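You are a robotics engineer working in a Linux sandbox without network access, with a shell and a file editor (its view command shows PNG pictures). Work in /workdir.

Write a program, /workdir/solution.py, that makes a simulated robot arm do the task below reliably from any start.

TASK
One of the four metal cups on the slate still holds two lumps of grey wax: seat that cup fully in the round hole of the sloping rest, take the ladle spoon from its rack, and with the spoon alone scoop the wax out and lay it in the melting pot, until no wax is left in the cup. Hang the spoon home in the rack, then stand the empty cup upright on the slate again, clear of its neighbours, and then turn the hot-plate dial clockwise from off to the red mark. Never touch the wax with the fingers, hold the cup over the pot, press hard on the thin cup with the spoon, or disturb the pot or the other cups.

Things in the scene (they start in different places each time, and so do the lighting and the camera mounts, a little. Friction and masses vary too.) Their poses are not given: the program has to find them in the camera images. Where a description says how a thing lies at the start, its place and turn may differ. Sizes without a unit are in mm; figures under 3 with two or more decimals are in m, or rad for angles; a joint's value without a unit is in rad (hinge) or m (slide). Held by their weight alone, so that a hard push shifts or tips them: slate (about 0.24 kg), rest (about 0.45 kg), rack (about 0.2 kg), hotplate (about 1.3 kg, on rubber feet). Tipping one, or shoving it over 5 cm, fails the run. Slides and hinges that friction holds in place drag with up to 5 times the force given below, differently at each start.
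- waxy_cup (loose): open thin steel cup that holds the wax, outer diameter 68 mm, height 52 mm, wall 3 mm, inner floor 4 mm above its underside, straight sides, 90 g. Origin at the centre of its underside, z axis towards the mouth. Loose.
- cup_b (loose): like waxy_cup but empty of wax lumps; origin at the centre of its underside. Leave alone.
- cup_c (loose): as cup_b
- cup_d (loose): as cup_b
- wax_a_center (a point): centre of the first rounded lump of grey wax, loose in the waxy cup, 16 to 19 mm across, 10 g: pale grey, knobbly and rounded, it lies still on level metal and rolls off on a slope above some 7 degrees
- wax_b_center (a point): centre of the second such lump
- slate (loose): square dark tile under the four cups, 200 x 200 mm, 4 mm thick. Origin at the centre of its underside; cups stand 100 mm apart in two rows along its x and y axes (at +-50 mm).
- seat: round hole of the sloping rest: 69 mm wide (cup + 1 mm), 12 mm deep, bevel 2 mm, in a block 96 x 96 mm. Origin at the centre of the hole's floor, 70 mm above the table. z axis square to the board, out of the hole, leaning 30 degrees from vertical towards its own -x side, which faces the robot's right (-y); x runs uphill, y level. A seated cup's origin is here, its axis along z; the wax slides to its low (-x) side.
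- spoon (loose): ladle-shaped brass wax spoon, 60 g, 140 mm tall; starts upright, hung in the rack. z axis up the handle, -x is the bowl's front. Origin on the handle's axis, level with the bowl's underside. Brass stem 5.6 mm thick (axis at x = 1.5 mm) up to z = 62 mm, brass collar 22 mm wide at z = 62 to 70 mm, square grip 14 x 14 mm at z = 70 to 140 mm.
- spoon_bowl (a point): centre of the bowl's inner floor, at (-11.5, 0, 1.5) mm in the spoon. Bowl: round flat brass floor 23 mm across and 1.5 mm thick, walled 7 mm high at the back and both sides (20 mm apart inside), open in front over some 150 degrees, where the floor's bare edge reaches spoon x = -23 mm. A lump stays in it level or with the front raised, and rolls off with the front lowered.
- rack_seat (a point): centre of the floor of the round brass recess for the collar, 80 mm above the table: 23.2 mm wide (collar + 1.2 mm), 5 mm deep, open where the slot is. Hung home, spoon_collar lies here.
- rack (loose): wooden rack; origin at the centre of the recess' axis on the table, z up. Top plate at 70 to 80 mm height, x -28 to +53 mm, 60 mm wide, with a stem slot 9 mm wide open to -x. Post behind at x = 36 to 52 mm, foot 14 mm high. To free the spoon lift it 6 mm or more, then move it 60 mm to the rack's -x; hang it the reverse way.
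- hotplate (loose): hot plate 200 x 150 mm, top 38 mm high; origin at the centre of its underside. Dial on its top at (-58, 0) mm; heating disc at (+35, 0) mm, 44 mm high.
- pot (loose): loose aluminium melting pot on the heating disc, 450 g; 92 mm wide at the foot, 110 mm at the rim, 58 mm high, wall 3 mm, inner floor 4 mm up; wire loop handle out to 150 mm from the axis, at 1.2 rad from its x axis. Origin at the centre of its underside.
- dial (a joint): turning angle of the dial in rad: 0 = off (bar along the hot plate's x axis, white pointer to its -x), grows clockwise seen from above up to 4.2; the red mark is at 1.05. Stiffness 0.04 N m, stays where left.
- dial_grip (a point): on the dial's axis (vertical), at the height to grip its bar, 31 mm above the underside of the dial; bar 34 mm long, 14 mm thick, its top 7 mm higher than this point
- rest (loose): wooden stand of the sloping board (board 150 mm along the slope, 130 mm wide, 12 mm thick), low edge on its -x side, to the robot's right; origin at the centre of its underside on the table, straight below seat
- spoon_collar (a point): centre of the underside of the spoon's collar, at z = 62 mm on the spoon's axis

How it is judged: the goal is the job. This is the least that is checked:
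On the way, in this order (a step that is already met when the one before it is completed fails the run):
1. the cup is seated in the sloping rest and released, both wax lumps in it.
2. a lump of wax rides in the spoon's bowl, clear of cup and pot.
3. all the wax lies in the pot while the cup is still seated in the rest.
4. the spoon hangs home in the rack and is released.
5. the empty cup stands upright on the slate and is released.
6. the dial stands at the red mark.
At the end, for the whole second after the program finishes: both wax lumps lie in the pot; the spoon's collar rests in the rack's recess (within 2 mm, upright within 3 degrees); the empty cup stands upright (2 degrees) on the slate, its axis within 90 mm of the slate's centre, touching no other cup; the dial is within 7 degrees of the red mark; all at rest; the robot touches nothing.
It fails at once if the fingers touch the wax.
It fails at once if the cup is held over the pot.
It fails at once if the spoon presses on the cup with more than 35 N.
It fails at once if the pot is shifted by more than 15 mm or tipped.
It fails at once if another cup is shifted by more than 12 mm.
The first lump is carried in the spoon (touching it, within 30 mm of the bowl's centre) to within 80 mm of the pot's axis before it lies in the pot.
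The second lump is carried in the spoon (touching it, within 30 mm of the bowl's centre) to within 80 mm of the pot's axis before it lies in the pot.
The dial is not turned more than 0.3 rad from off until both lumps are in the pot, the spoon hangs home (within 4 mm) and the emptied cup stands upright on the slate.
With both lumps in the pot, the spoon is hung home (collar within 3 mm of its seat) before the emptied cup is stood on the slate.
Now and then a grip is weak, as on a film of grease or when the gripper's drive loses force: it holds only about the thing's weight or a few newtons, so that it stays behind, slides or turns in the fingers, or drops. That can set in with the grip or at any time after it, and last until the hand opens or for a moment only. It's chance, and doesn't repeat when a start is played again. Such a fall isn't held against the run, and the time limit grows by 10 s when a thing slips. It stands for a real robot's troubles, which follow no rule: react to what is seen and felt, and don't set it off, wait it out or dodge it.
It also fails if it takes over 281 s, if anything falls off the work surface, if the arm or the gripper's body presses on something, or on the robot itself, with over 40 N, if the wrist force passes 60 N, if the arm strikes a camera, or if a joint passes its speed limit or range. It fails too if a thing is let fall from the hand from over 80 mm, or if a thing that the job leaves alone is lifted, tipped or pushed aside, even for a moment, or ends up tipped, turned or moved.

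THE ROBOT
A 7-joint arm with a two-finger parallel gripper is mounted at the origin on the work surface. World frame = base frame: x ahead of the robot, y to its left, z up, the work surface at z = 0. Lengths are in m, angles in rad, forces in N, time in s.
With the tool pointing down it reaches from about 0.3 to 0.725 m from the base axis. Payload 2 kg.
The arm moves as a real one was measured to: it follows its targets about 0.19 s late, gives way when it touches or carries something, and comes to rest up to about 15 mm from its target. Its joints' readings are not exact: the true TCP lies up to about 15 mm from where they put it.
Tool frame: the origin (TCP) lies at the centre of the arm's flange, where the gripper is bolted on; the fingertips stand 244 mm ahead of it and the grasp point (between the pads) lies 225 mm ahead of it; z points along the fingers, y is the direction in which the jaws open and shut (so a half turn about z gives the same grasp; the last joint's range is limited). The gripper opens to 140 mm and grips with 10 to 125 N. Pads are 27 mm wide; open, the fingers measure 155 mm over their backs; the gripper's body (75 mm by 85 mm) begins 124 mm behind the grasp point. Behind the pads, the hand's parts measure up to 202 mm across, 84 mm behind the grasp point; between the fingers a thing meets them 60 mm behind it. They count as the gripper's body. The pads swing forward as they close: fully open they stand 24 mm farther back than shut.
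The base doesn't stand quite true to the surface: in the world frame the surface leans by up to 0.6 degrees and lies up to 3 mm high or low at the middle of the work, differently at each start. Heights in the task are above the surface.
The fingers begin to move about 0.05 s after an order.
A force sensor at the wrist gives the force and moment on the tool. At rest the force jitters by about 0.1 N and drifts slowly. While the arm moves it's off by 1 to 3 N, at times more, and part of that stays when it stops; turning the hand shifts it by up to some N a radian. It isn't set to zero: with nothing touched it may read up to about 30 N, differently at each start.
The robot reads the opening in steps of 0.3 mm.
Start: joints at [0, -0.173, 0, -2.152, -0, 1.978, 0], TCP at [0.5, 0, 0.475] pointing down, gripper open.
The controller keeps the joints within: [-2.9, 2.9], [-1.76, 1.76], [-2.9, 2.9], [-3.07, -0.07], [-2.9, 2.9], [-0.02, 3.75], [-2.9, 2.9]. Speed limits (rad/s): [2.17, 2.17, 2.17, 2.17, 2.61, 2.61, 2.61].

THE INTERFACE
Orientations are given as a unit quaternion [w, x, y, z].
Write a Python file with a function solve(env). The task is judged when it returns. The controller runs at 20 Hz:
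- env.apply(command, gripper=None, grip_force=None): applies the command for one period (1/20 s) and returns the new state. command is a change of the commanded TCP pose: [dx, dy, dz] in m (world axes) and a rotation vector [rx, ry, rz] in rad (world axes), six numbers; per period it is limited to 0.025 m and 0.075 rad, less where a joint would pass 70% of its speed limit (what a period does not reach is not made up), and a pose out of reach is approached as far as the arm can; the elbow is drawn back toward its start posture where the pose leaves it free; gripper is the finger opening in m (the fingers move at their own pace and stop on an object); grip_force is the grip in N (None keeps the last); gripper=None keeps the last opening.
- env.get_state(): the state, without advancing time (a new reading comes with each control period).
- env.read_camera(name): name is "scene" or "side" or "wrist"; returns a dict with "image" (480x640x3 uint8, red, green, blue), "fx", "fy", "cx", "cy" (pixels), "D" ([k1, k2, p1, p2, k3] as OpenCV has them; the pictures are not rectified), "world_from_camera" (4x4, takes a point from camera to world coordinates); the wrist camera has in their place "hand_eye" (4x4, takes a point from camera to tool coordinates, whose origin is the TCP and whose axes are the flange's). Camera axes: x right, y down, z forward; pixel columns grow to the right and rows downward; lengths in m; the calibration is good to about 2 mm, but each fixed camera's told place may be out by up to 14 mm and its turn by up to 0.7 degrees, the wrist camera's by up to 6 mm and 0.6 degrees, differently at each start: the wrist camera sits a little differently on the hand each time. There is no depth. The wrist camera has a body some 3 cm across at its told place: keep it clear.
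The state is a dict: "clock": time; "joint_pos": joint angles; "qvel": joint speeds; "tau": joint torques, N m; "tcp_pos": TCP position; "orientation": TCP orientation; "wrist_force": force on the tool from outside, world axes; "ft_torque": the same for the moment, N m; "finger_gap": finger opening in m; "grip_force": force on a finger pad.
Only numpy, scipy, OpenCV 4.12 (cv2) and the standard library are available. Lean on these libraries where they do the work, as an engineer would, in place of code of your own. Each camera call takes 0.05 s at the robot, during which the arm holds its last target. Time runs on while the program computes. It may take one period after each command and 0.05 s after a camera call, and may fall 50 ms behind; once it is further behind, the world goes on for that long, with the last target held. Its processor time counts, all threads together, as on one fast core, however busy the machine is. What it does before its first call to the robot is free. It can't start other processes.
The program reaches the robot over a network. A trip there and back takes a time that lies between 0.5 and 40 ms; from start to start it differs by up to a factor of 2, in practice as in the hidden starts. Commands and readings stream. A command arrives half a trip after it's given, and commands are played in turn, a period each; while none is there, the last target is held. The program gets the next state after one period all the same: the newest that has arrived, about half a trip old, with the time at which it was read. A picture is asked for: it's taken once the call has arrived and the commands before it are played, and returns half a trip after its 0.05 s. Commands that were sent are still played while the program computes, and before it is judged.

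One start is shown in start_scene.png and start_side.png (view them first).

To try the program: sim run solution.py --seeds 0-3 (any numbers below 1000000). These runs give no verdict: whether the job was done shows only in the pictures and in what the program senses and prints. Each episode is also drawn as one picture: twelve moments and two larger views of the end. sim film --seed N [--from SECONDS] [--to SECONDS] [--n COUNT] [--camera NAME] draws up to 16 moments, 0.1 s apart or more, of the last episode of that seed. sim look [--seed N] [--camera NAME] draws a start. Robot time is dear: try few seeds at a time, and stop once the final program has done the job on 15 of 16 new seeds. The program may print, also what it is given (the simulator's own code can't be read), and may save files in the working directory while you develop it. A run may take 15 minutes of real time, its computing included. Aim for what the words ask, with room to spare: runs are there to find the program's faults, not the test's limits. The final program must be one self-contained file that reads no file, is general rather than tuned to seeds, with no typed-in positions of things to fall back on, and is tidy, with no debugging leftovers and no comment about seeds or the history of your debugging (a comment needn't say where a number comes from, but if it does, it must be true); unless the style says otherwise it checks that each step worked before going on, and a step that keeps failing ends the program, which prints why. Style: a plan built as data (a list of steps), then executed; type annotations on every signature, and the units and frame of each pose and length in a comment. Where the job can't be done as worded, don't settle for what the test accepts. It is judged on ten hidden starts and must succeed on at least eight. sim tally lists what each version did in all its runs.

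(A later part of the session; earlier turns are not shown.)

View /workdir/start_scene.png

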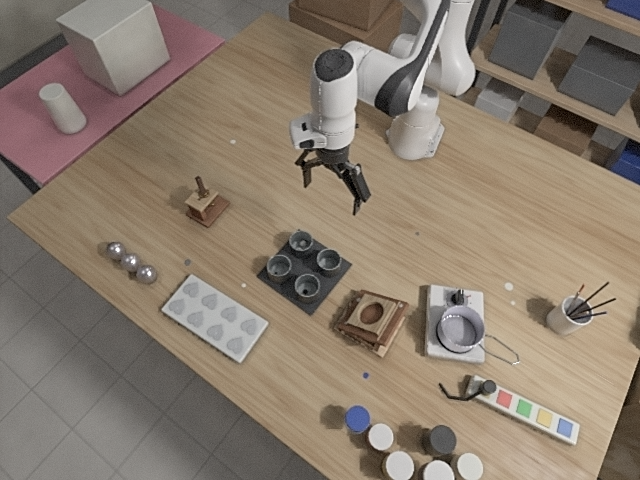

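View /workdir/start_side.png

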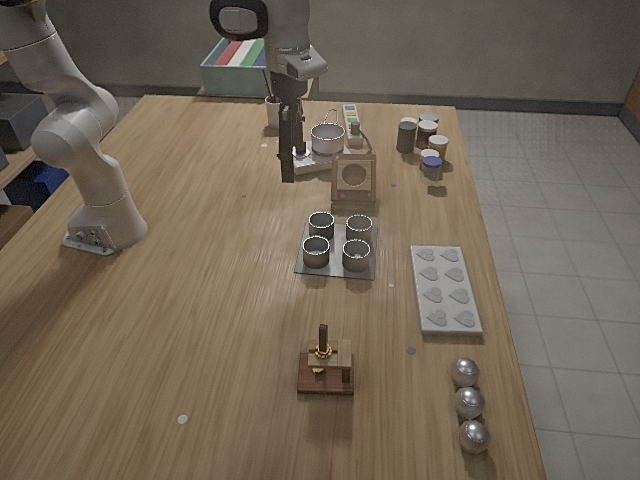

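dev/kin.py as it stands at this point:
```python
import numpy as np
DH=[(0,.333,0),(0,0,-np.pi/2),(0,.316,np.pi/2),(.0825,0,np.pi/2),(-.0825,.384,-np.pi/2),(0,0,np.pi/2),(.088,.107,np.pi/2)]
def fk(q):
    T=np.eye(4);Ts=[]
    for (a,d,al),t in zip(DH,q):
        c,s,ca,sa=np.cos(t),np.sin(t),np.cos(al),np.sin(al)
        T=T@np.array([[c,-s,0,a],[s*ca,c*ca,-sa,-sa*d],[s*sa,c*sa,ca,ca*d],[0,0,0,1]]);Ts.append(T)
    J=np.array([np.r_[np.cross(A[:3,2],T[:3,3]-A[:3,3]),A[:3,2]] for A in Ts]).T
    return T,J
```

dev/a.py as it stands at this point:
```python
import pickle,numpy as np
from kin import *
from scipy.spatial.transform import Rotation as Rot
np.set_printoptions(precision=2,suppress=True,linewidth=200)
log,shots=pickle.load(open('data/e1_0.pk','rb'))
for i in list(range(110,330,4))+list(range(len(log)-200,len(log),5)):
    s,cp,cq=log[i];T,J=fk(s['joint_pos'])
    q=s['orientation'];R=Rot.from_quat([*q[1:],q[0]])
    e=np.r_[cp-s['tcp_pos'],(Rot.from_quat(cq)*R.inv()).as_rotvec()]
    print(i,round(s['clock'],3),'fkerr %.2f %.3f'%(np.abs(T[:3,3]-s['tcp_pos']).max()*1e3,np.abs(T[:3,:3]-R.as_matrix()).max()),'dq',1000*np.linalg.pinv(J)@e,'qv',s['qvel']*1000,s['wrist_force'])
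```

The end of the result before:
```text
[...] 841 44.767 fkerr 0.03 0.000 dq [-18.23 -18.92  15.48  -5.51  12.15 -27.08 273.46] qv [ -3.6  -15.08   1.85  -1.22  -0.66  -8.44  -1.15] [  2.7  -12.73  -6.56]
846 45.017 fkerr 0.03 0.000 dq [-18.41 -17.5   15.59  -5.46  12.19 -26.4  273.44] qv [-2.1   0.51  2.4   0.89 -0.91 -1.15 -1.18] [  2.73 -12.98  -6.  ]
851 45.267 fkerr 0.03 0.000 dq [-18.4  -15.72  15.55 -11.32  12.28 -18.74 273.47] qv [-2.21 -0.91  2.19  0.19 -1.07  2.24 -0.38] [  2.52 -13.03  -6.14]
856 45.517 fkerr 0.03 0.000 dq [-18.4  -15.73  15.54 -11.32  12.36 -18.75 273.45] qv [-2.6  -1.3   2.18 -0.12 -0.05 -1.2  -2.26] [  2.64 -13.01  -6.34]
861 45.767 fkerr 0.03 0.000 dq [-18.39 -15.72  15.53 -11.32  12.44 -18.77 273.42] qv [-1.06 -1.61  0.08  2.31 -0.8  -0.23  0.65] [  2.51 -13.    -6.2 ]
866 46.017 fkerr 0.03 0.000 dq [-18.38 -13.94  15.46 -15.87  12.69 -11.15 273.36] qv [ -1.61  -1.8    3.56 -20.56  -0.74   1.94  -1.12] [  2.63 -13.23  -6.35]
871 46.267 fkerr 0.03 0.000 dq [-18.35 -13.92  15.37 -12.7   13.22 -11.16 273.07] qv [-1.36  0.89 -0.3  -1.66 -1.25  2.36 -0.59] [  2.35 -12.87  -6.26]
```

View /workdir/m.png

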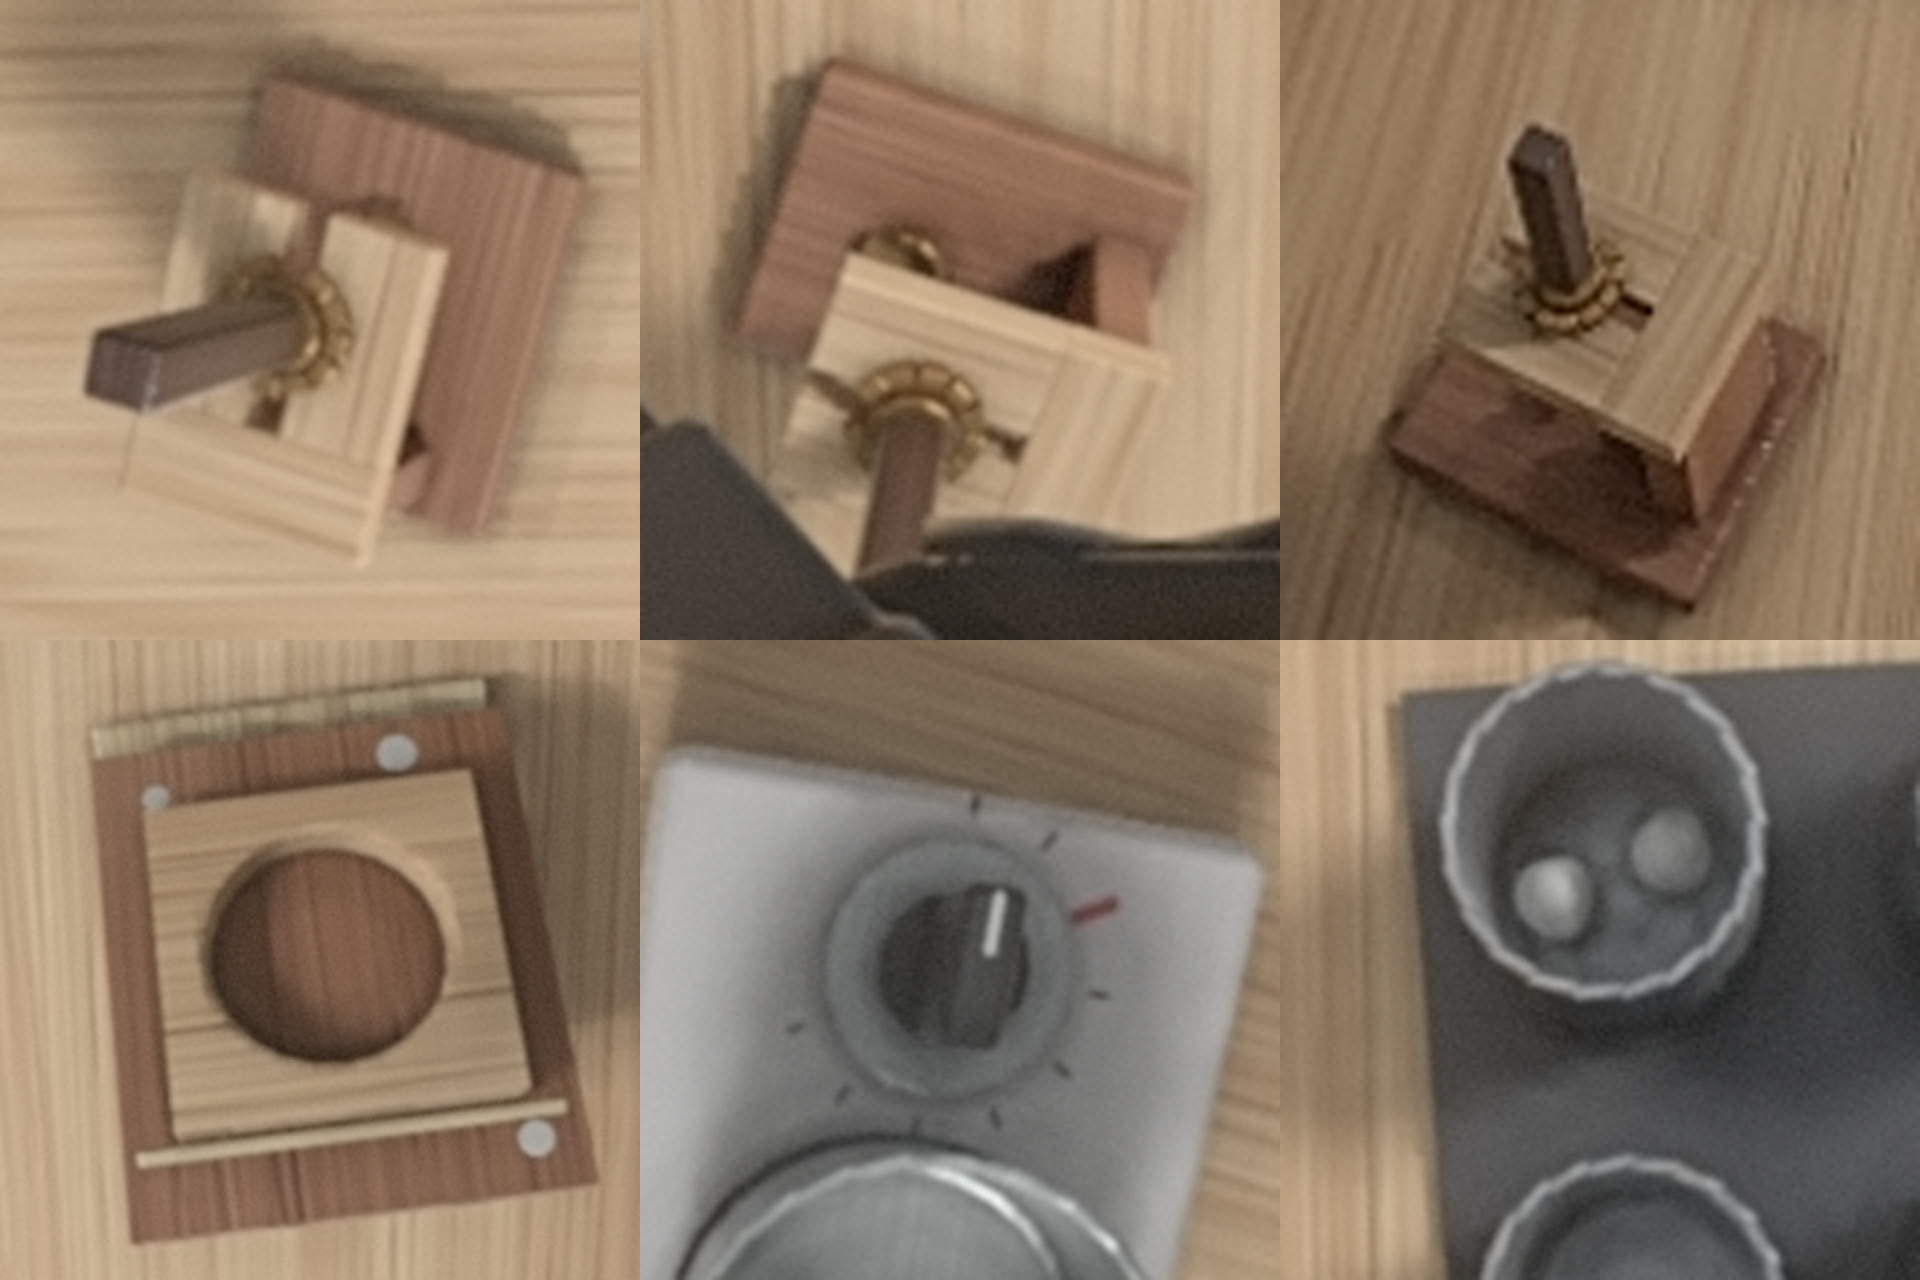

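```bash
cd /workdir; cat > dev/a.py <<'E'
import pickle,numpy as np
from kin import *
from scipy.spatial.transform import Rotation as Rot
np.set_printoptions(precision=2,suppress=True,linewidth=220)
log,shots=pickle.load(open('data/e1_0.pk','rb'))
Kq=np.diag([40,30,50,25,35,25,10.]);Kx=np.diag([750,750,750,15,15,15.])
def err(i):
    s,cp,cq=log[i];T,J=fk(s['joint_pos'])
    q=s['orientation'];R=Rot.from_quat([*q[1:],q[0]])
    e=np.r_[cp-s['tcp_pos'],(Rot.from_quat(cq)*R.inv()).as_rotvec()]
    return s,e,J
for i in list(range(676,700))+list(range(815,840)):
    s,e,J=err(i);print(i,s['tau'],1000*(s['joint_pos']-log[676][0]['joint_pos']))
for i in (189,259,329,399,469):
    s,e,J=err(i);dq=np.linalg.pinv(J)@e;print(dq*1e3,(J.T@Kx@J+Kq)@dq,J.T@Kx@e)
E
python3 dev/a.py
```

```text
676 [ -0.6  -27.25   1.03  22.85   0.38   1.6   -0.34] [0. 0. 0. 0. 0. 0. 0.]
677 [ -0.57 -27.24   1.04  22.84   0.41   1.59  -0.38] [-2.07  0.    1.94 -0.03  0.   -0.   -0.21]
678 [ -0.56 -27.24   0.99  22.85   0.4    1.56  -0.38] [-4.11  0.    3.87 -0.04 -0.    0.   -0.4 ]
679 [ -0.64 -27.22   1.02  22.86   0.45   1.59  -0.35] [-6.09  0.01  5.75 -0.07  0.   -0.   -0.58]
680 [ -0.56 -27.24   0.92  22.86   0.46   1.6   -0.33] [-14.28   0.    13.55  -0.18   0.     0.    -1.3 ]
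681 [ -0.55 -27.26   0.96  22.86   0.48   1.61  -0.35] [-14.59   0.    13.83  -0.18  -0.     0.01  -1.34]
682 [ -0.61 -27.09   1.01  22.99   0.47   1.61  -0.35] [-14.87  -0.    14.09  -0.18  -0.     0.01  -1.38]
683 [ -0.61 -26.92   0.99  23.17   0.49   1.71  -0.4 ] [-15.47   0.01  14.67  -0.18   0.     0.    -1.48]
684 [ -0.64 -26.9    0.95  23.17   0.51   1.68  -0.4 ] [-16.43   0.    15.62  -0.18   0.     0.01  -1.61]
685 [ -0.61 -26.94   0.95  23.14   0.51   1.66  -0.33] [-17.68   0.01  16.86  -0.17   0.     0.    -1.73]
686 [ -0.65 -26.92   0.93  23.14   0.52   1.67  -0.37] [-19.13   0.    18.25  -0.18  -0.     0.    -1.87]
687 [ -0.64 -26.91   0.99  23.15   0.55   1.66  -0.34] [-20.68   0.    19.75  -0.18  -0.     0.    -2.01]
688 [ -0.57 -26.97   0.9   23.16   0.57   1.64  -0.37] [-22.27   0.    21.29  -0.18  -0.     0.    -2.14]
689 [ -0.59 -26.94   0.89  23.12   0.59   1.66  -0.36] [-23.88   0.    22.82  -0.18  -0.     0.    -2.28]
690 [ -0.63 -26.91   0.88  23.11   0.6    1.68  -0.36] [-25.48   0.01  24.36  -0.18  -0.     0.    -2.42]
691 [ -0.59 -26.94   0.91  23.16   0.62   1.68  -0.33] [-27.05   0.    25.86  -0.19  -0.     0.    -2.57]
692 [ -0.56 -26.95   0.88  23.13   0.64   1.67  -0.34] [-28.62   0.    27.35  -0.18  -0.     0.    -2.7 ]
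693 [ -0.58 -26.94   0.94  23.11   0.65   1.68  -0.37] [-30.14   0.01  28.82  -0.18  -0.    -0.    -2.83]
694 [ -0.61 -26.94   0.88  23.14   0.65   1.68  -0.34] [-31.65   0.    30.26  -0.18  -0.     0.    -2.96]
695 [ -0.6  -26.95   0.85  23.13   0.65   1.66  -0.36] [-33.14   0.    31.68  -0.18   0.    -0.    -3.09]
696 [ -0.57 -26.75   0.85  23.29   0.64   1.68  -0.37] [-34.57   0.01  33.06  -0.18  -0.     0.01  -3.22]
697 [ -0.58 -26.63   0.87  23.42   0.71   1.75  -0.32] [-35.99   0.    34.41  -0.18   0.     0.01  -3.37]
698 [ -0.62 -26.67   0.85  23.42   0.72   1.78  -0.37] [-37.36   0.    35.72  -0.18  -0.    -0.    -3.52]
699 [ -0.59 -26.67   0.84  23.4    0.72   1.75  -0.39] [-38.72   0.    37.01  -0.18  -0.    -0.01  -3.67]
815 [ -0.51 -27.25   0.44  22.85   1.21   1.6   -0.33] [-104.65    0.01  100.51   -0.79    0.      0.     -9.03]
816 [ -0.53 -27.22   0.44  22.82   1.22   1.64  -0.34] [-104.72    0.    100.5    -0.8     0.      0.     -9.04]
817 [ -0.54 -27.25   0.46  22.88   1.23   1.61  -0.35] [-104.73    0.    100.5    -0.79    0.      0.     -9.03]
818 [ -0.54 -27.27   0.49  22.83   1.2    1.62  -0.34] [-104.73    0.    100.51   -0.8     0.      0.     -9.04]
819 [ -0.56 -27.27   0.49  22.89   1.22   1.61  -0.36] [-104.73    0.    100.5    -0.8    -0.      0.     -9.04]
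820 [ -0.55 -27.27   0.5   22.88   1.21   1.63  -0.32] [-104.72    0.01  100.51   -0.79   -0.      0.01   -9.03]
821 [ -0.6  -27.25   0.5   22.84   1.23   1.62  -0.37] [-104.73    0.    100.5    -0.79   -0.     -0.     -9.04]
822 [ -0.61 -27.59   0.5   23.21   1.22   1.59  -0.38] [-104.73   -0.01  100.51   -0.8     0.     -0.     -9.04]
823 [ -0.6  -27.81   0.51  23.58   1.23   1.57  -0.32] [-104.72   -0.17  100.5    -0.79    0.     -0.31   -9.04]
824 [ -0.59 -27.61   0.53  23.5    1.19   1.59  -0.34] [-104.72   -0.65  100.5    -0.8     0.     -1.07   -9.03]
825 [ -0.62 -27.48   0.52  23.43   1.2    1.58  -0.37] [-104.72   -1.34  100.51   -0.8    -0.     -1.78   -9.04]
826 [ -0.6  -27.34   0.52  23.35   1.22   1.57  -0.37] [-104.73   -2.08  100.5    -0.79    0.01   -2.35   -9.04]
827 [ -0.6  -27.27   0.54  23.28   1.22   1.58  -0.39] [-104.74   -2.75  100.5    -0.79    0.01   -2.77   -9.03]
828 [ -0.56 -27.21   0.59  23.34   1.23   1.55  -0.33] [-104.75   -3.28  100.5    -0.8     0.     -3.06   -9.03]
829 [ -0.56 -27.2    0.56  23.3    1.23   1.63  -0.36] [-104.79   -3.65  100.53   -0.8     0.     -3.25   -9.05]
830 [ -0.61 -27.26   0.58  23.32   1.23   1.55  -0.33] [-104.87   -3.86  100.58   -0.8    -0.     -3.34   -9.07]
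831 [ -0.61 -27.25   0.53  23.31   1.23   1.6   -0.34] [-104.98   -3.94  100.68   -0.8     0.     -3.37   -9.08]
832 [ -0.61 -27.28   0.54  23.34   1.25   1.61  -0.36] [-105.11   -3.94  100.8    -0.8    -0.     -3.37   -9.1 ]
833 [ -0.6  -27.28   0.58  23.33   1.21   1.6   -0.36] [-105.24   -3.94  100.93   -0.8    -0.     -3.39   -9.11]
834 [ -0.6  -27.27   0.56  23.33   1.23   1.58  -0.36] [-105.39   -3.94  101.05   -0.79   -0.     -3.4    -9.11]
835 [ -0.61 -27.31   0.55  23.31   1.21   1.59  -0.37] [-105.52   -3.95  101.18   -0.8     0.     -3.41   -9.13]
836 [ -0.6  -27.54   0.55  23.67   1.21   1.58  -0.32] [-105.65   -3.99  101.32   -0.8     0.01   -3.53   -9.15]
837 [ -0.62 -27.75   0.55  24.03   1.27   1.56  -0.36] [-105.8    -4.31  101.46   -0.8     0.     -4.18   -9.16]
838 [ -0.59 -27.48   0.55  23.93   1.24   1.59  -0.32] [-105.94   -5.02  101.59   -0.79    0.     -5.22   -9.17]
839 [ -0.59 -27.28   0.53  23.89   1.24   1.57  -0.35] [-106.08   -5.94  101.73   -0.79   -0.     -6.14   -9.18]
[ -5.41  12.66   0.24  25.28  11.12 -32.08 -12.7 ] [-1.07  0.23 -0.76  1.13  0.39 -0.8  -0.18] [-0.85 -0.15 -0.77  0.49  0.    0.   -0.06]
[ -0.33  -2.51  -1.23 -14.2    5.85  25.18  12.57] [-0.66  1.01 -0.63 -1.23  0.35  0.61  0.38] [-0.65  1.09 -0.57 -0.88  0.15 -0.02  0.26]
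[ -0.29 -24.39  -0.33 -31.25  -9.36  24.81  -9.29] [-0.05 -1.85 -0.05 -1.31 -0.59  0.43 -0.3 ] [-0.04 -1.12 -0.04 -0.53 -0.26 -0.19 -0.2 ]
[  1.62 -18.84   1.99 -23.68  -1.64  22.51  18.18] [ 0.63 -1.5   0.66 -0.86  0.07  0.51  0.39] [ 0.56 -0.94  0.56 -0.27  0.12 -0.06  0.21]
[  0.49 -18.21   0.42 -23.04  -5.15  20.76 -10.21] [ 0.33 -1.41  0.34 -0.9  -0.35  0.43 -0.31] [ 0.32 -0.86  0.32 -0.33 -0.17 -0.08 -0.21]
```

```bash
cd /workdir; cat >> dev/kin.py <<'E'
LM=[4.97,.647,3.2286,3.588,1.226,1.6666,.7355]
LC=[(.0039,.002,-.0476),(-.003,-.0287,.0035),(.0275,.039,-.0665),(-.053,.1044,.0275),(-.012,.041,-.0384),(.06,-.014,-.0105),(.0105,-.004,.0616-.107)]
LI=[(.7,.7,.009),(.008,.028,.026),(.037,.036,.011),(.026,.02,.028),(.036,.029,.009),(.002,.004,.005),(.0125,.01,.005)]
def dyn(q,mg=1.2):
    T=np.eye(4);Ts=[]
    for (a,d,al),t in zip(DH,q):
        c,s,ca,sa=np.cos(t),np.sin(t),np.cos(al),np.sin(al)
        T=T@np.array([[c,-s,0,a],[s*ca,c*ca,-sa,-sa*d],[s*sa,c*sa,ca,ca*d],[0,0,0,1]]);Ts.append(T)
    Ts=np.array(Ts);M=np.zeros((7,7));g=np.zeros(7)
    for i,m,c,I in list(zip(range(7),LM,LC,LI))+[(6,mg,(0,0,.08),(.005,.005,.002))]:
        p=Ts[i,:3,:3]@c+Ts[i,:3,3];Jw=Ts[:,:3,2].copy();Jw[i+1:]=0;Jv=np.cross(Jw,p-Ts[:,:3,3])
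        R=Ts[i,:3,:3];M+=m*Jv@Jv.T+Jw@R@np.diag(I)@R.T@Jw.T;g+=m*9.81*Jv[:,2]
    return M,g
E
cat > dev/a.py <<'E'
import pickle,numpy as np
from kin import *
from scipy.spatial.transform import Rotation as Rot
np.set_printoptions(precision=3,suppress=True,linewidth=220)
log,shots=pickle.load(open('data/e1_0.pk','rb'))
Q=np.array([l[0]['joint_pos'] for l in log]);V=np.array([l[0]['qvel'] for l in log]);TA=np.array([l[0]['tau'] for l in log]);t=np.array([l[0]['clock'] for l in log])
A=np.gradient(V,t,axis=0)
D=[dyn(q) for q in Q];G=np.array([d[1] for d in D]);G1=np.array([dyn(q,2.2)[1] for q in Q])-G
print(TA[50],G[50],G1[50])
MA=np.array([d[0]@a for d,a in zip(D,A)])
for j in range(7):
    m=np.abs(V[:,j])>.015
    X=np.c_[np.sign(V[:,j]),V[:,j],A[:,j],np.ones(len(t)),G1[:,j]][m];y=(TA-G-MA)[m,j]
    c=np.linalg.lstsq(X,y,rcond=1e-2)[0];print(j,m.sum(),c,np.std(y-X@c))
E
python3 dev/a.py
cat > dev/e2.py <<'E'
import numpy as np, pickle, os
def solve(env):
    shots=[]
    for n in ('scene','side','wrist'): shots.append((n,env.read_camera(n),env.get_state()))
    for i in range(14): env.apply(np.zeros(6),0.068)
    shots.append(('wrist',env.read_camera('wrist'),env.get_state()))
    pickle.dump(shots,open('/workdir/data/s_%s.pk'%('%.4f'%shots[0][1]['fx']),'wb'))
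    print('%.4f'%shots[0][1]['fx'],shots[2][1]['hand_eye'][:3,3],shots[2][1]['fx'],shots[2][1]['D'][0],shots[3][2]['finger_gap'])
E
sim run dev/e2.py --seeds 0-19 | grep -v -e peaks -e printed -e drawn
```

```text
[  0.028 -25.038  -0.165  23.759   0.671   2.514  -0.096] [  0.    -26.376  -0.166  24.728   0.637   2.731   0.   ] [ 0.    -4.908 -0.     4.646 -0.     0.866  0.   ]
0 418 [ 0.736  1.22  -0.068  0.106  0.   ] 0.14151089696311853
1 226 [ 1.069 -0.214 -0.047 -0.154 -0.186] 0.09313699644946856
2 390 [ 0.558  1.278 -0.256  0.04   0.596] 0.1449334858963288
3 218 [ 0.836  0.019  0.072 -0.05  -0.216] 0.053850163833989995
4 41 [ 0.814  0.029  0.052  0.076 -0.012] 0.017020477043409178
5 143 [ 0.799  0.219  0.006 -0.179 -0.204] 0.03716885422640144
6 404 [ 0.344  0.06   0.038 -0.002  0.   ] 0.021787944920124466
seed 0: ran (2.33 s)
    442.6758 [-0.07971945  0.00869739  0.01995892] 365.9004790388876 -0.0586124316836052 0.06794
seed 1: ran (2.33 s)
    442.6758 [-0.07971942  0.00869702  0.01995918] 365.9004790388876 -0.0586124316836052 0.06794
seed 2: ran (2.33 s)
    442.6758 [-0.07972072  0.00870444  0.01996318] 365.9004790388876 -0.0586124316836052 0.06794
seed 3: ran (2.3 s)
    442.6758 [-0.07971978  0.00869993  0.01995858] 365.9004790388876 -0.0586124316836052 0.06794
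seed 4: ran (2.35 s)
    442.6758 [-0.07971898  0.00869417  0.01995878] 365.9004790388876 -0.0586124316836052 0.06794
seed 5: ran (2.36 s)
    442.6758 [-0.07972077  0.008705    0.01996272] 365.9004790388876 -0.0586124316836052 0.06794
seed 6: ran (2.32 s)
    442.6758 [-0.07971942  0.00869746  0.01995839] 365.9004790388876 -0.0586124316836052 0.06794
seed 7: ran (2.36 s)
    442.6758 [-0.07971867  0.00869343  0.0199561 ] 365.9004790388876 -0.0586124316836052 0.06794
seed 8: ran (2.33 s)
    442.6758 [-0.07972067  0.00870501  0.01996117] 365.9004790388876 -0.0586124316836052 0.06794
seed 9: ran (2.31 s)
    442.6758 [-0.07972044  0.0086996   0.0199692 ] 365.9004790388876 -0.0586124316836052 0.06794
seed 10: ran (2.3 s)
    442.6758 [-0.07971965  0.00869759  0.01996143] 365.9004790388876 -0.0586124316836052 0.06794
seed 11: ran (2.34 s)
    442.6758 [-0.07972005  0.00870026  0.01996169] 365.9004790388876 -0.0586124316836052 0.06794
seed 12: ran (2.3 s)
    442.6758 [-0.07972037  0.00870342  0.01996008] 365.9004790388876 -0.0586124316836052 0.06794
seed 13: ran (2.36 s)
    442.6758 [-0.07972065  0.0087012   0.01996898] 365.9004790388876 -0.0586124316836052 0.06794
seed 14: ran (2.31 s)
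    442.6758 [-0.07972032  0.00870125  0.01996369] 365.9004790388876 -0.0586124316836052 0.06794
seed 15: ran (2.36 s)
    442.6758 [-0.07971956  0.00870191  0.01995185] 365.9004790388876 -0.0586124316836052 0.06794
seed 16: ran (2.32 s)
    442.6758 [-0.07972015  0.00870199  0.01995968] 365.9004790388876 -0.0586124316836052 0.06794
seed 17: ran (2.3 s)
    442.6758 [-0.07972097  0.00870628  0.01996312] 365.9004790388876 -0.0586124316836052 0.06794
seed 18: ran (2.36 s)
    442.6758 [-0.07972083  0.00870575  0.01996219] 365.9004790388876 -0.0586124316836052 0.06794
seed 19: ran (2.34 s)
    442.6758 [-0.07972161  0.00870827  0.01996912] 365.9004790388876 -0.0586124316836052 0.06794
20 run
```

```bash
cd /workdir; rm data/s_*; sed -i "s|'%.4f'%shots\[0\]\[1\]\['fx'\]),'wb'|'%.5f'%shots[0][1]['world_from_camera'][0,3]),'wb'|; s|print('%.4f'%shots\[0\]\[1\]\['fx'\].*|print('%.5f'%shots[0][1]['world_from_camera'][0,3])|" dev/e2.py; sim run dev/e2.py --seeds 0-15 | grep -v -e peaks -e printed -e drawn > o.txt; python3 - <<'E'
import re,os,pickle,cv2,numpy as np
t=open('o.txt').read()
for s,n in re.findall(r'seed (\d+).*\n\s+([\d.]+)',t): os.rename(f'data/s_{n}.pk',f'data/start{s}.pk')
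out=[];w=[]
for s in range(16):
    sh=pickle.load(open(f'data/start{s}.pk','rb'));c=sh[0][1]
    X,Y=np.meshgrid(np.arange(.25,.85,.002),np.arange(-.6,.6,.002),indexing='ij')
    T=np.linalg.inv(c['world_from_camera']);P=np.stack([X,Y,0*X+.03],-1)@T[:3,:3].T+T[:3,3]
    u=P[...,:2]/P[...,2:];u=u*(1+c['D'][0]*(u**2).sum(-1,keepdims=True))*c['fx']+[c['cx'],c['cy']]
    o=cv2.remap(c['image'][...,::-1].copy(),u.astype('f4'),None,cv2.INTER_LINEAR);cv2.putText(o,str(s),(5,20),0,.7,(0,0,255),2);out.append(o)
    w.append(cv2.resize(sh[3][1]['image'][200:350,220:460,::-1],None,fx=2,fy=2,interpolation=cv2.INTER_CUBIC))
cv2.imwrite('m.png',np.vstack([np.hstack(out[i:i+3]) for i in range(0,15,3)]))
cv2.imwrite('m2.png',np.vstack([np.hstack(w[i:i+4]) for i in range(0,16,4)]))
E
```

View /workdir/m.png

View /workdir/m2.png

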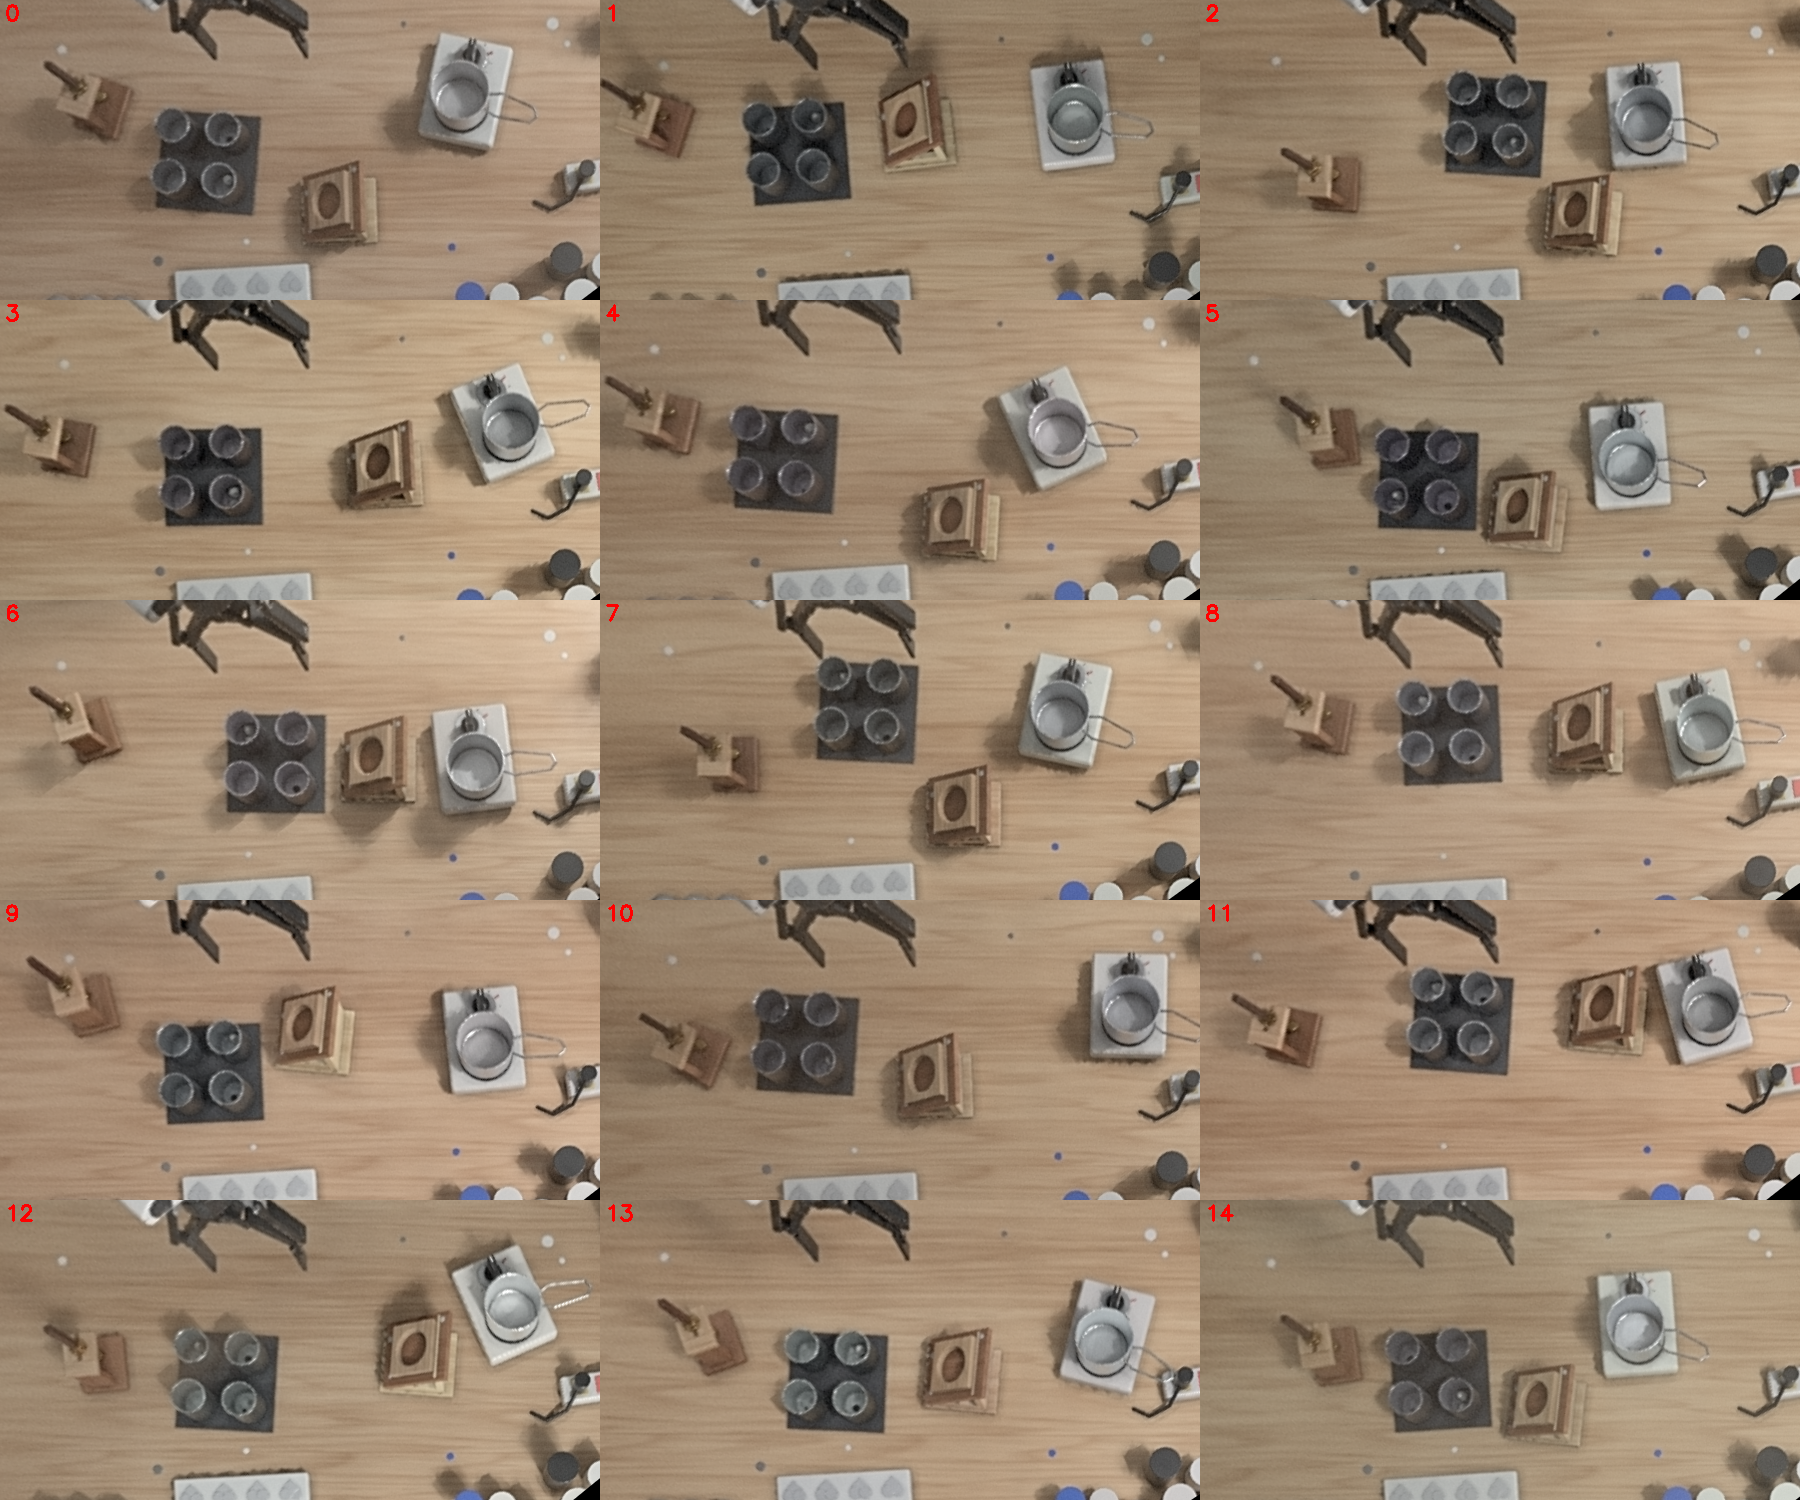

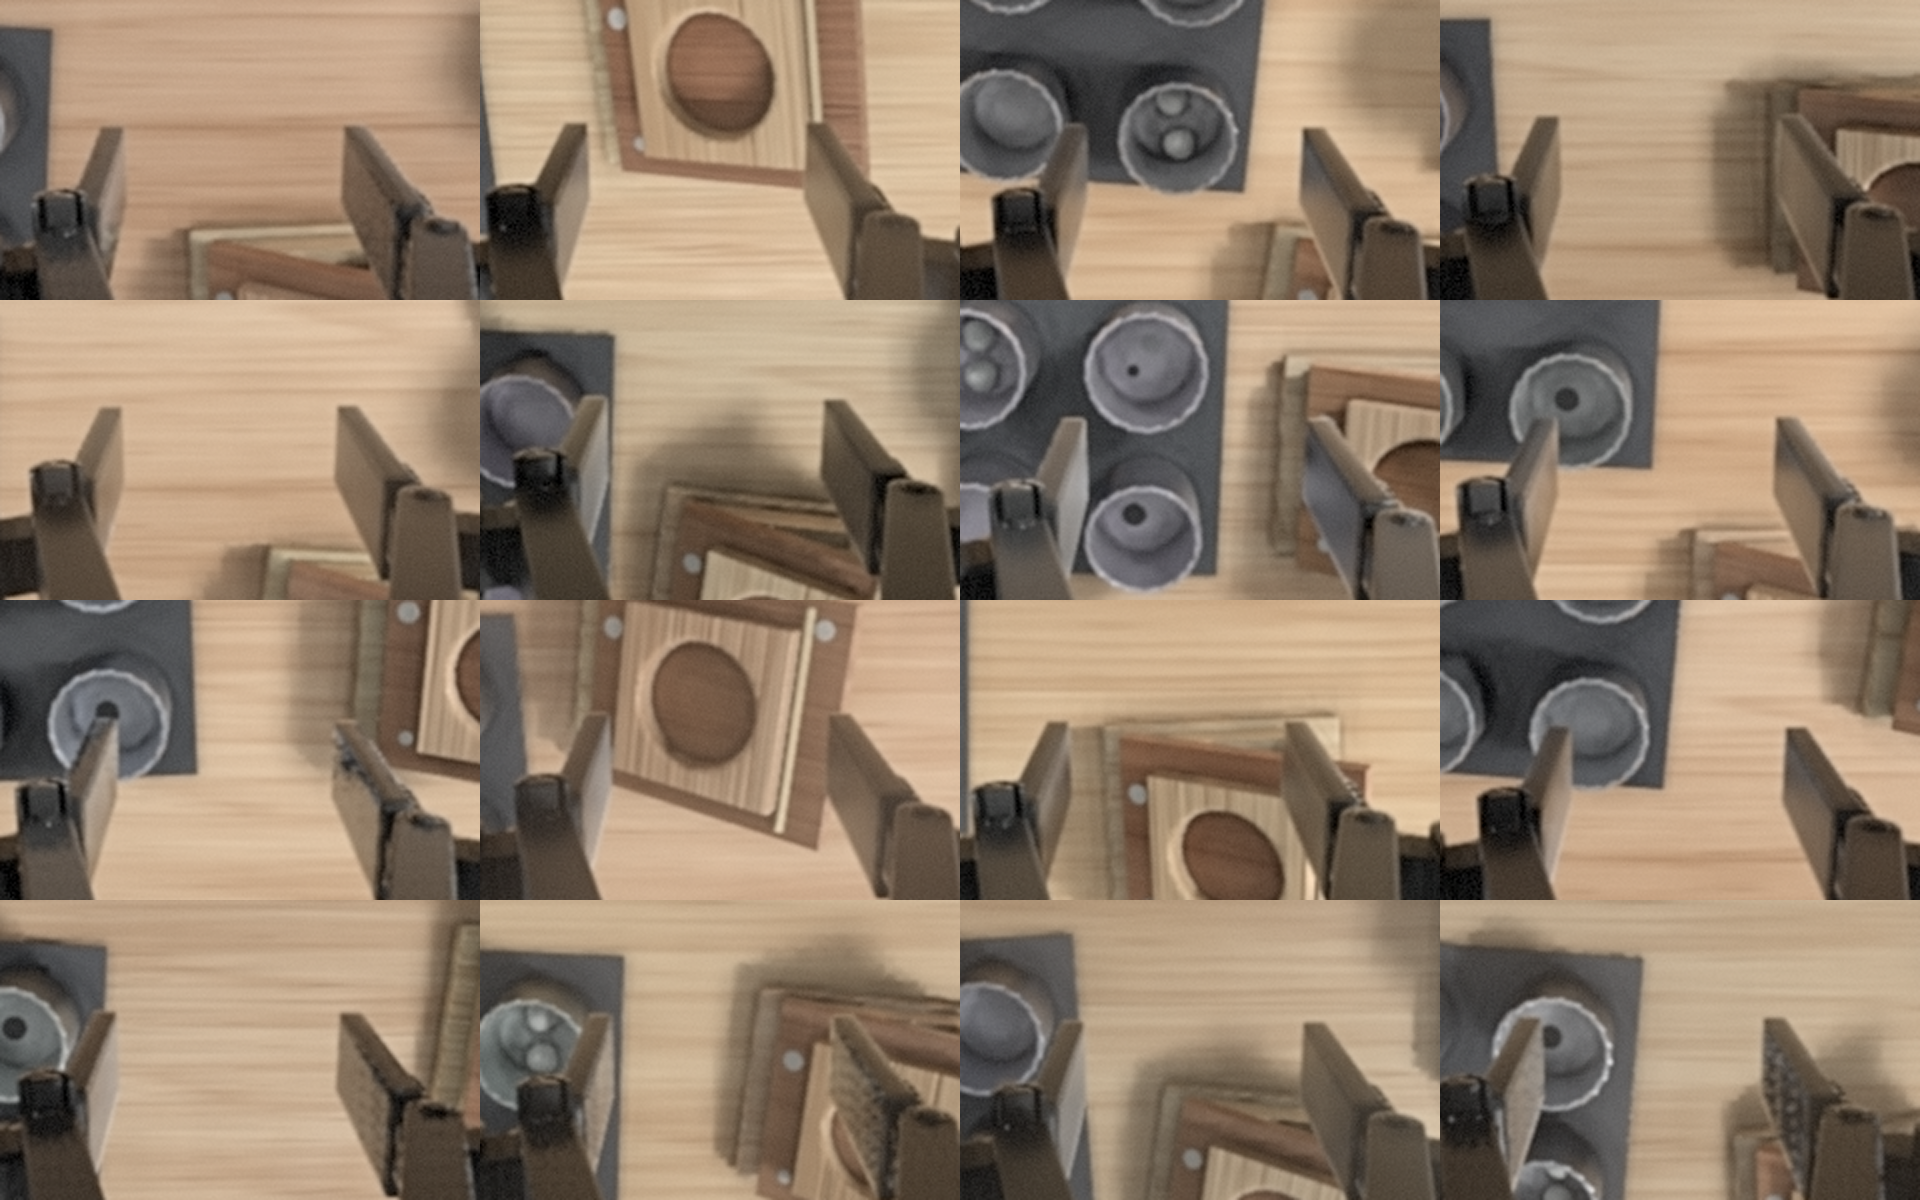

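```bash
cd /workdir; cat > dev/armsim.py <<'E'
import numpy as np
from kin import *
from scipy.spatial.transform import Rotation as Rot
Q0=np.array([0,-.1735,0,-2.1508,0,1.9786,0])
class Env:
    def __init__(s,fs=1.,ks=1.,ds=1.,delay=.045,nul=.05,seed=0):
        s.q=Q0.copy();s.v=np.zeros(7);s.qd=Q0.copy();s.T=fk(Q0)[0];s.t=0;s.f=np.array([.7,1.07,.6,.84,.81,.8,.34])*fs
        s.ks,s.ds,s.delay,s.nul=ks,ds,delay,nul;s.hist=[Q0.copy()]*4;s.rng=np.random.default_rng(seed);s.F=lambda T:np.zeros(6)
    def get_state(s):
        T,J=fk(s.q);q=Rot.from_matrix(T[:3,:3]).as_quat()
        return dict(clock=s.t,joint_pos=s.q.copy(),qvel=s.v+s.rng.normal(0,.0013,7),tcp_pos=T[:3,3],orientation=np.r_[q[3],q[:3]],wrist_force=s.F(T)[:3],ft_torque=np.zeros(3),finger_gap=.14,grip_force=0,tau=np.zeros(7))
    def apply(s,c,g=None,grip_force=None,gripper=None):
        c=np.array(c);s.T[:3,3]+=c[:3];s.T[:3,:3]=Rot.from_rotvec(c[3:]).as_matrix()@s.T[:3,:3]
        for k in range(3):
            T,J=fk(s.qd);e=np.r_[s.T[:3,3]-T[:3,3],Rot.from_matrix(s.T[:3,:3]@T[:3,:3].T).as_rotvec()];P=np.linalg.pinv(J)
            s.qd=s.qd+P@e+(k==0)*s.nul*(np.eye(7)-P@J)@(Q0-s.qd)
        s.hist.append(s.qd.copy())
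        M=dyn(s.q)[0]+.1*np.eye(7);T,J=fk(s.q);ext=J.T@s.F(T)
        Kp=s.ks*(np.diag([40,30,50,25,35,25,10.])+J.T@np.diag([750,750,750,15,15,15.])@J)
        Kd=s.ds*(np.diag([4,6,5,5,3,2,1.])+J.T@np.diag([37,37,37,2,2,2.])@J)
        h=.005;A=M+h*Kd;fr=np.zeros(7);Ai=np.linalg.inv(A)
        for k in range(10):
            u=(k+1)*.1-s.delay/.05+len(s.hist)-2;i=int(np.floor(u));i=min(i,len(s.hist)-2);qd=s.hist[i]+(u-i)*(s.hist[i+1]-s.hist[i])
            v=Ai@(M@s.v+h*(Kp@(qd-s.q)+ext+fr))
            for it in range(4):
                for j in range(7):
                    n=np.clip(fr[j]-v[j]/(h*Ai[j,j]),-s.f[j],s.f[j]);v+=h*Ai[:,j]*(n-fr[j]);fr[j]=n
            s.v=v;s.q=s.q+h*v
        s.t+=.05;return s.get_state()
if __name__=='__main__':
    import pickle
    log,_=pickle.load(open('data/e1_0.pk','rb'))
    for kw in [{},dict(delay=.07),dict(ds=1.3),dict(ks=.8),dict(ks=.8,delay=.06),dict(nul=.1),dict(nul=.02),dict(fs=1.2)]:
        e=Env(**kw);E=[]
        for i in range(120,470):
            a,b=log[i-1],log[i]
            if b[0]['clock']-a[0]['clock']>.06:
                for k in range(5): e.apply(np.zeros(6))
            s=e.apply(np.r_[b[1]-a[1],(Rot.from_quat(b[2])*Rot.from_quat(a[2]).inv()).as_rotvec()])
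            E.append(np.r_[s['tcp_pos']-b[0]['tcp_pos'],s['joint_pos']-b[0]['joint_pos']])
        print(kw,np.round(np.sqrt(np.mean(np.square(E),0))*1e3,1))
E
python3 dev/armsim.py
```

```text
{} [  2.7   8.6   1.5 154.7  13.3 157.   13.5  29.6   3.8  34.6]
{'delay': 0.07} [  2.7   6.8   1.3 154.   11.8 157.6  11.4  29.6   4.   26.3]
{'ds': 1.3} [  2.5   7.2   1.3 154.3  10.9 157.4  10.4  29.6   4.5  24. ]
{'ks': 0.8} [  2.    7.1   1.2 153.5   8.6 156.8   7.4  28.9  10.3  23.9]
{'ks': 0.8, 'delay': 0.06} [  2.1   6.    1.1 153.    7.8 157.2   6.1  28.9  10.5  20.6]
{'nul': 0.1} [  2.7   8.6   1.5 153.5  13.3 155.4  13.5  29.    3.8  34.5]
{'nul': 0.02} [  2.7   8.6   1.5 161.7  13.6 165.   13.4  32.2   3.9  35. ]
{'fs': 1.2} [  2.2   8.3   1.3 154.   11.1 156.5  10.6  29.    8.5  33.3]
```

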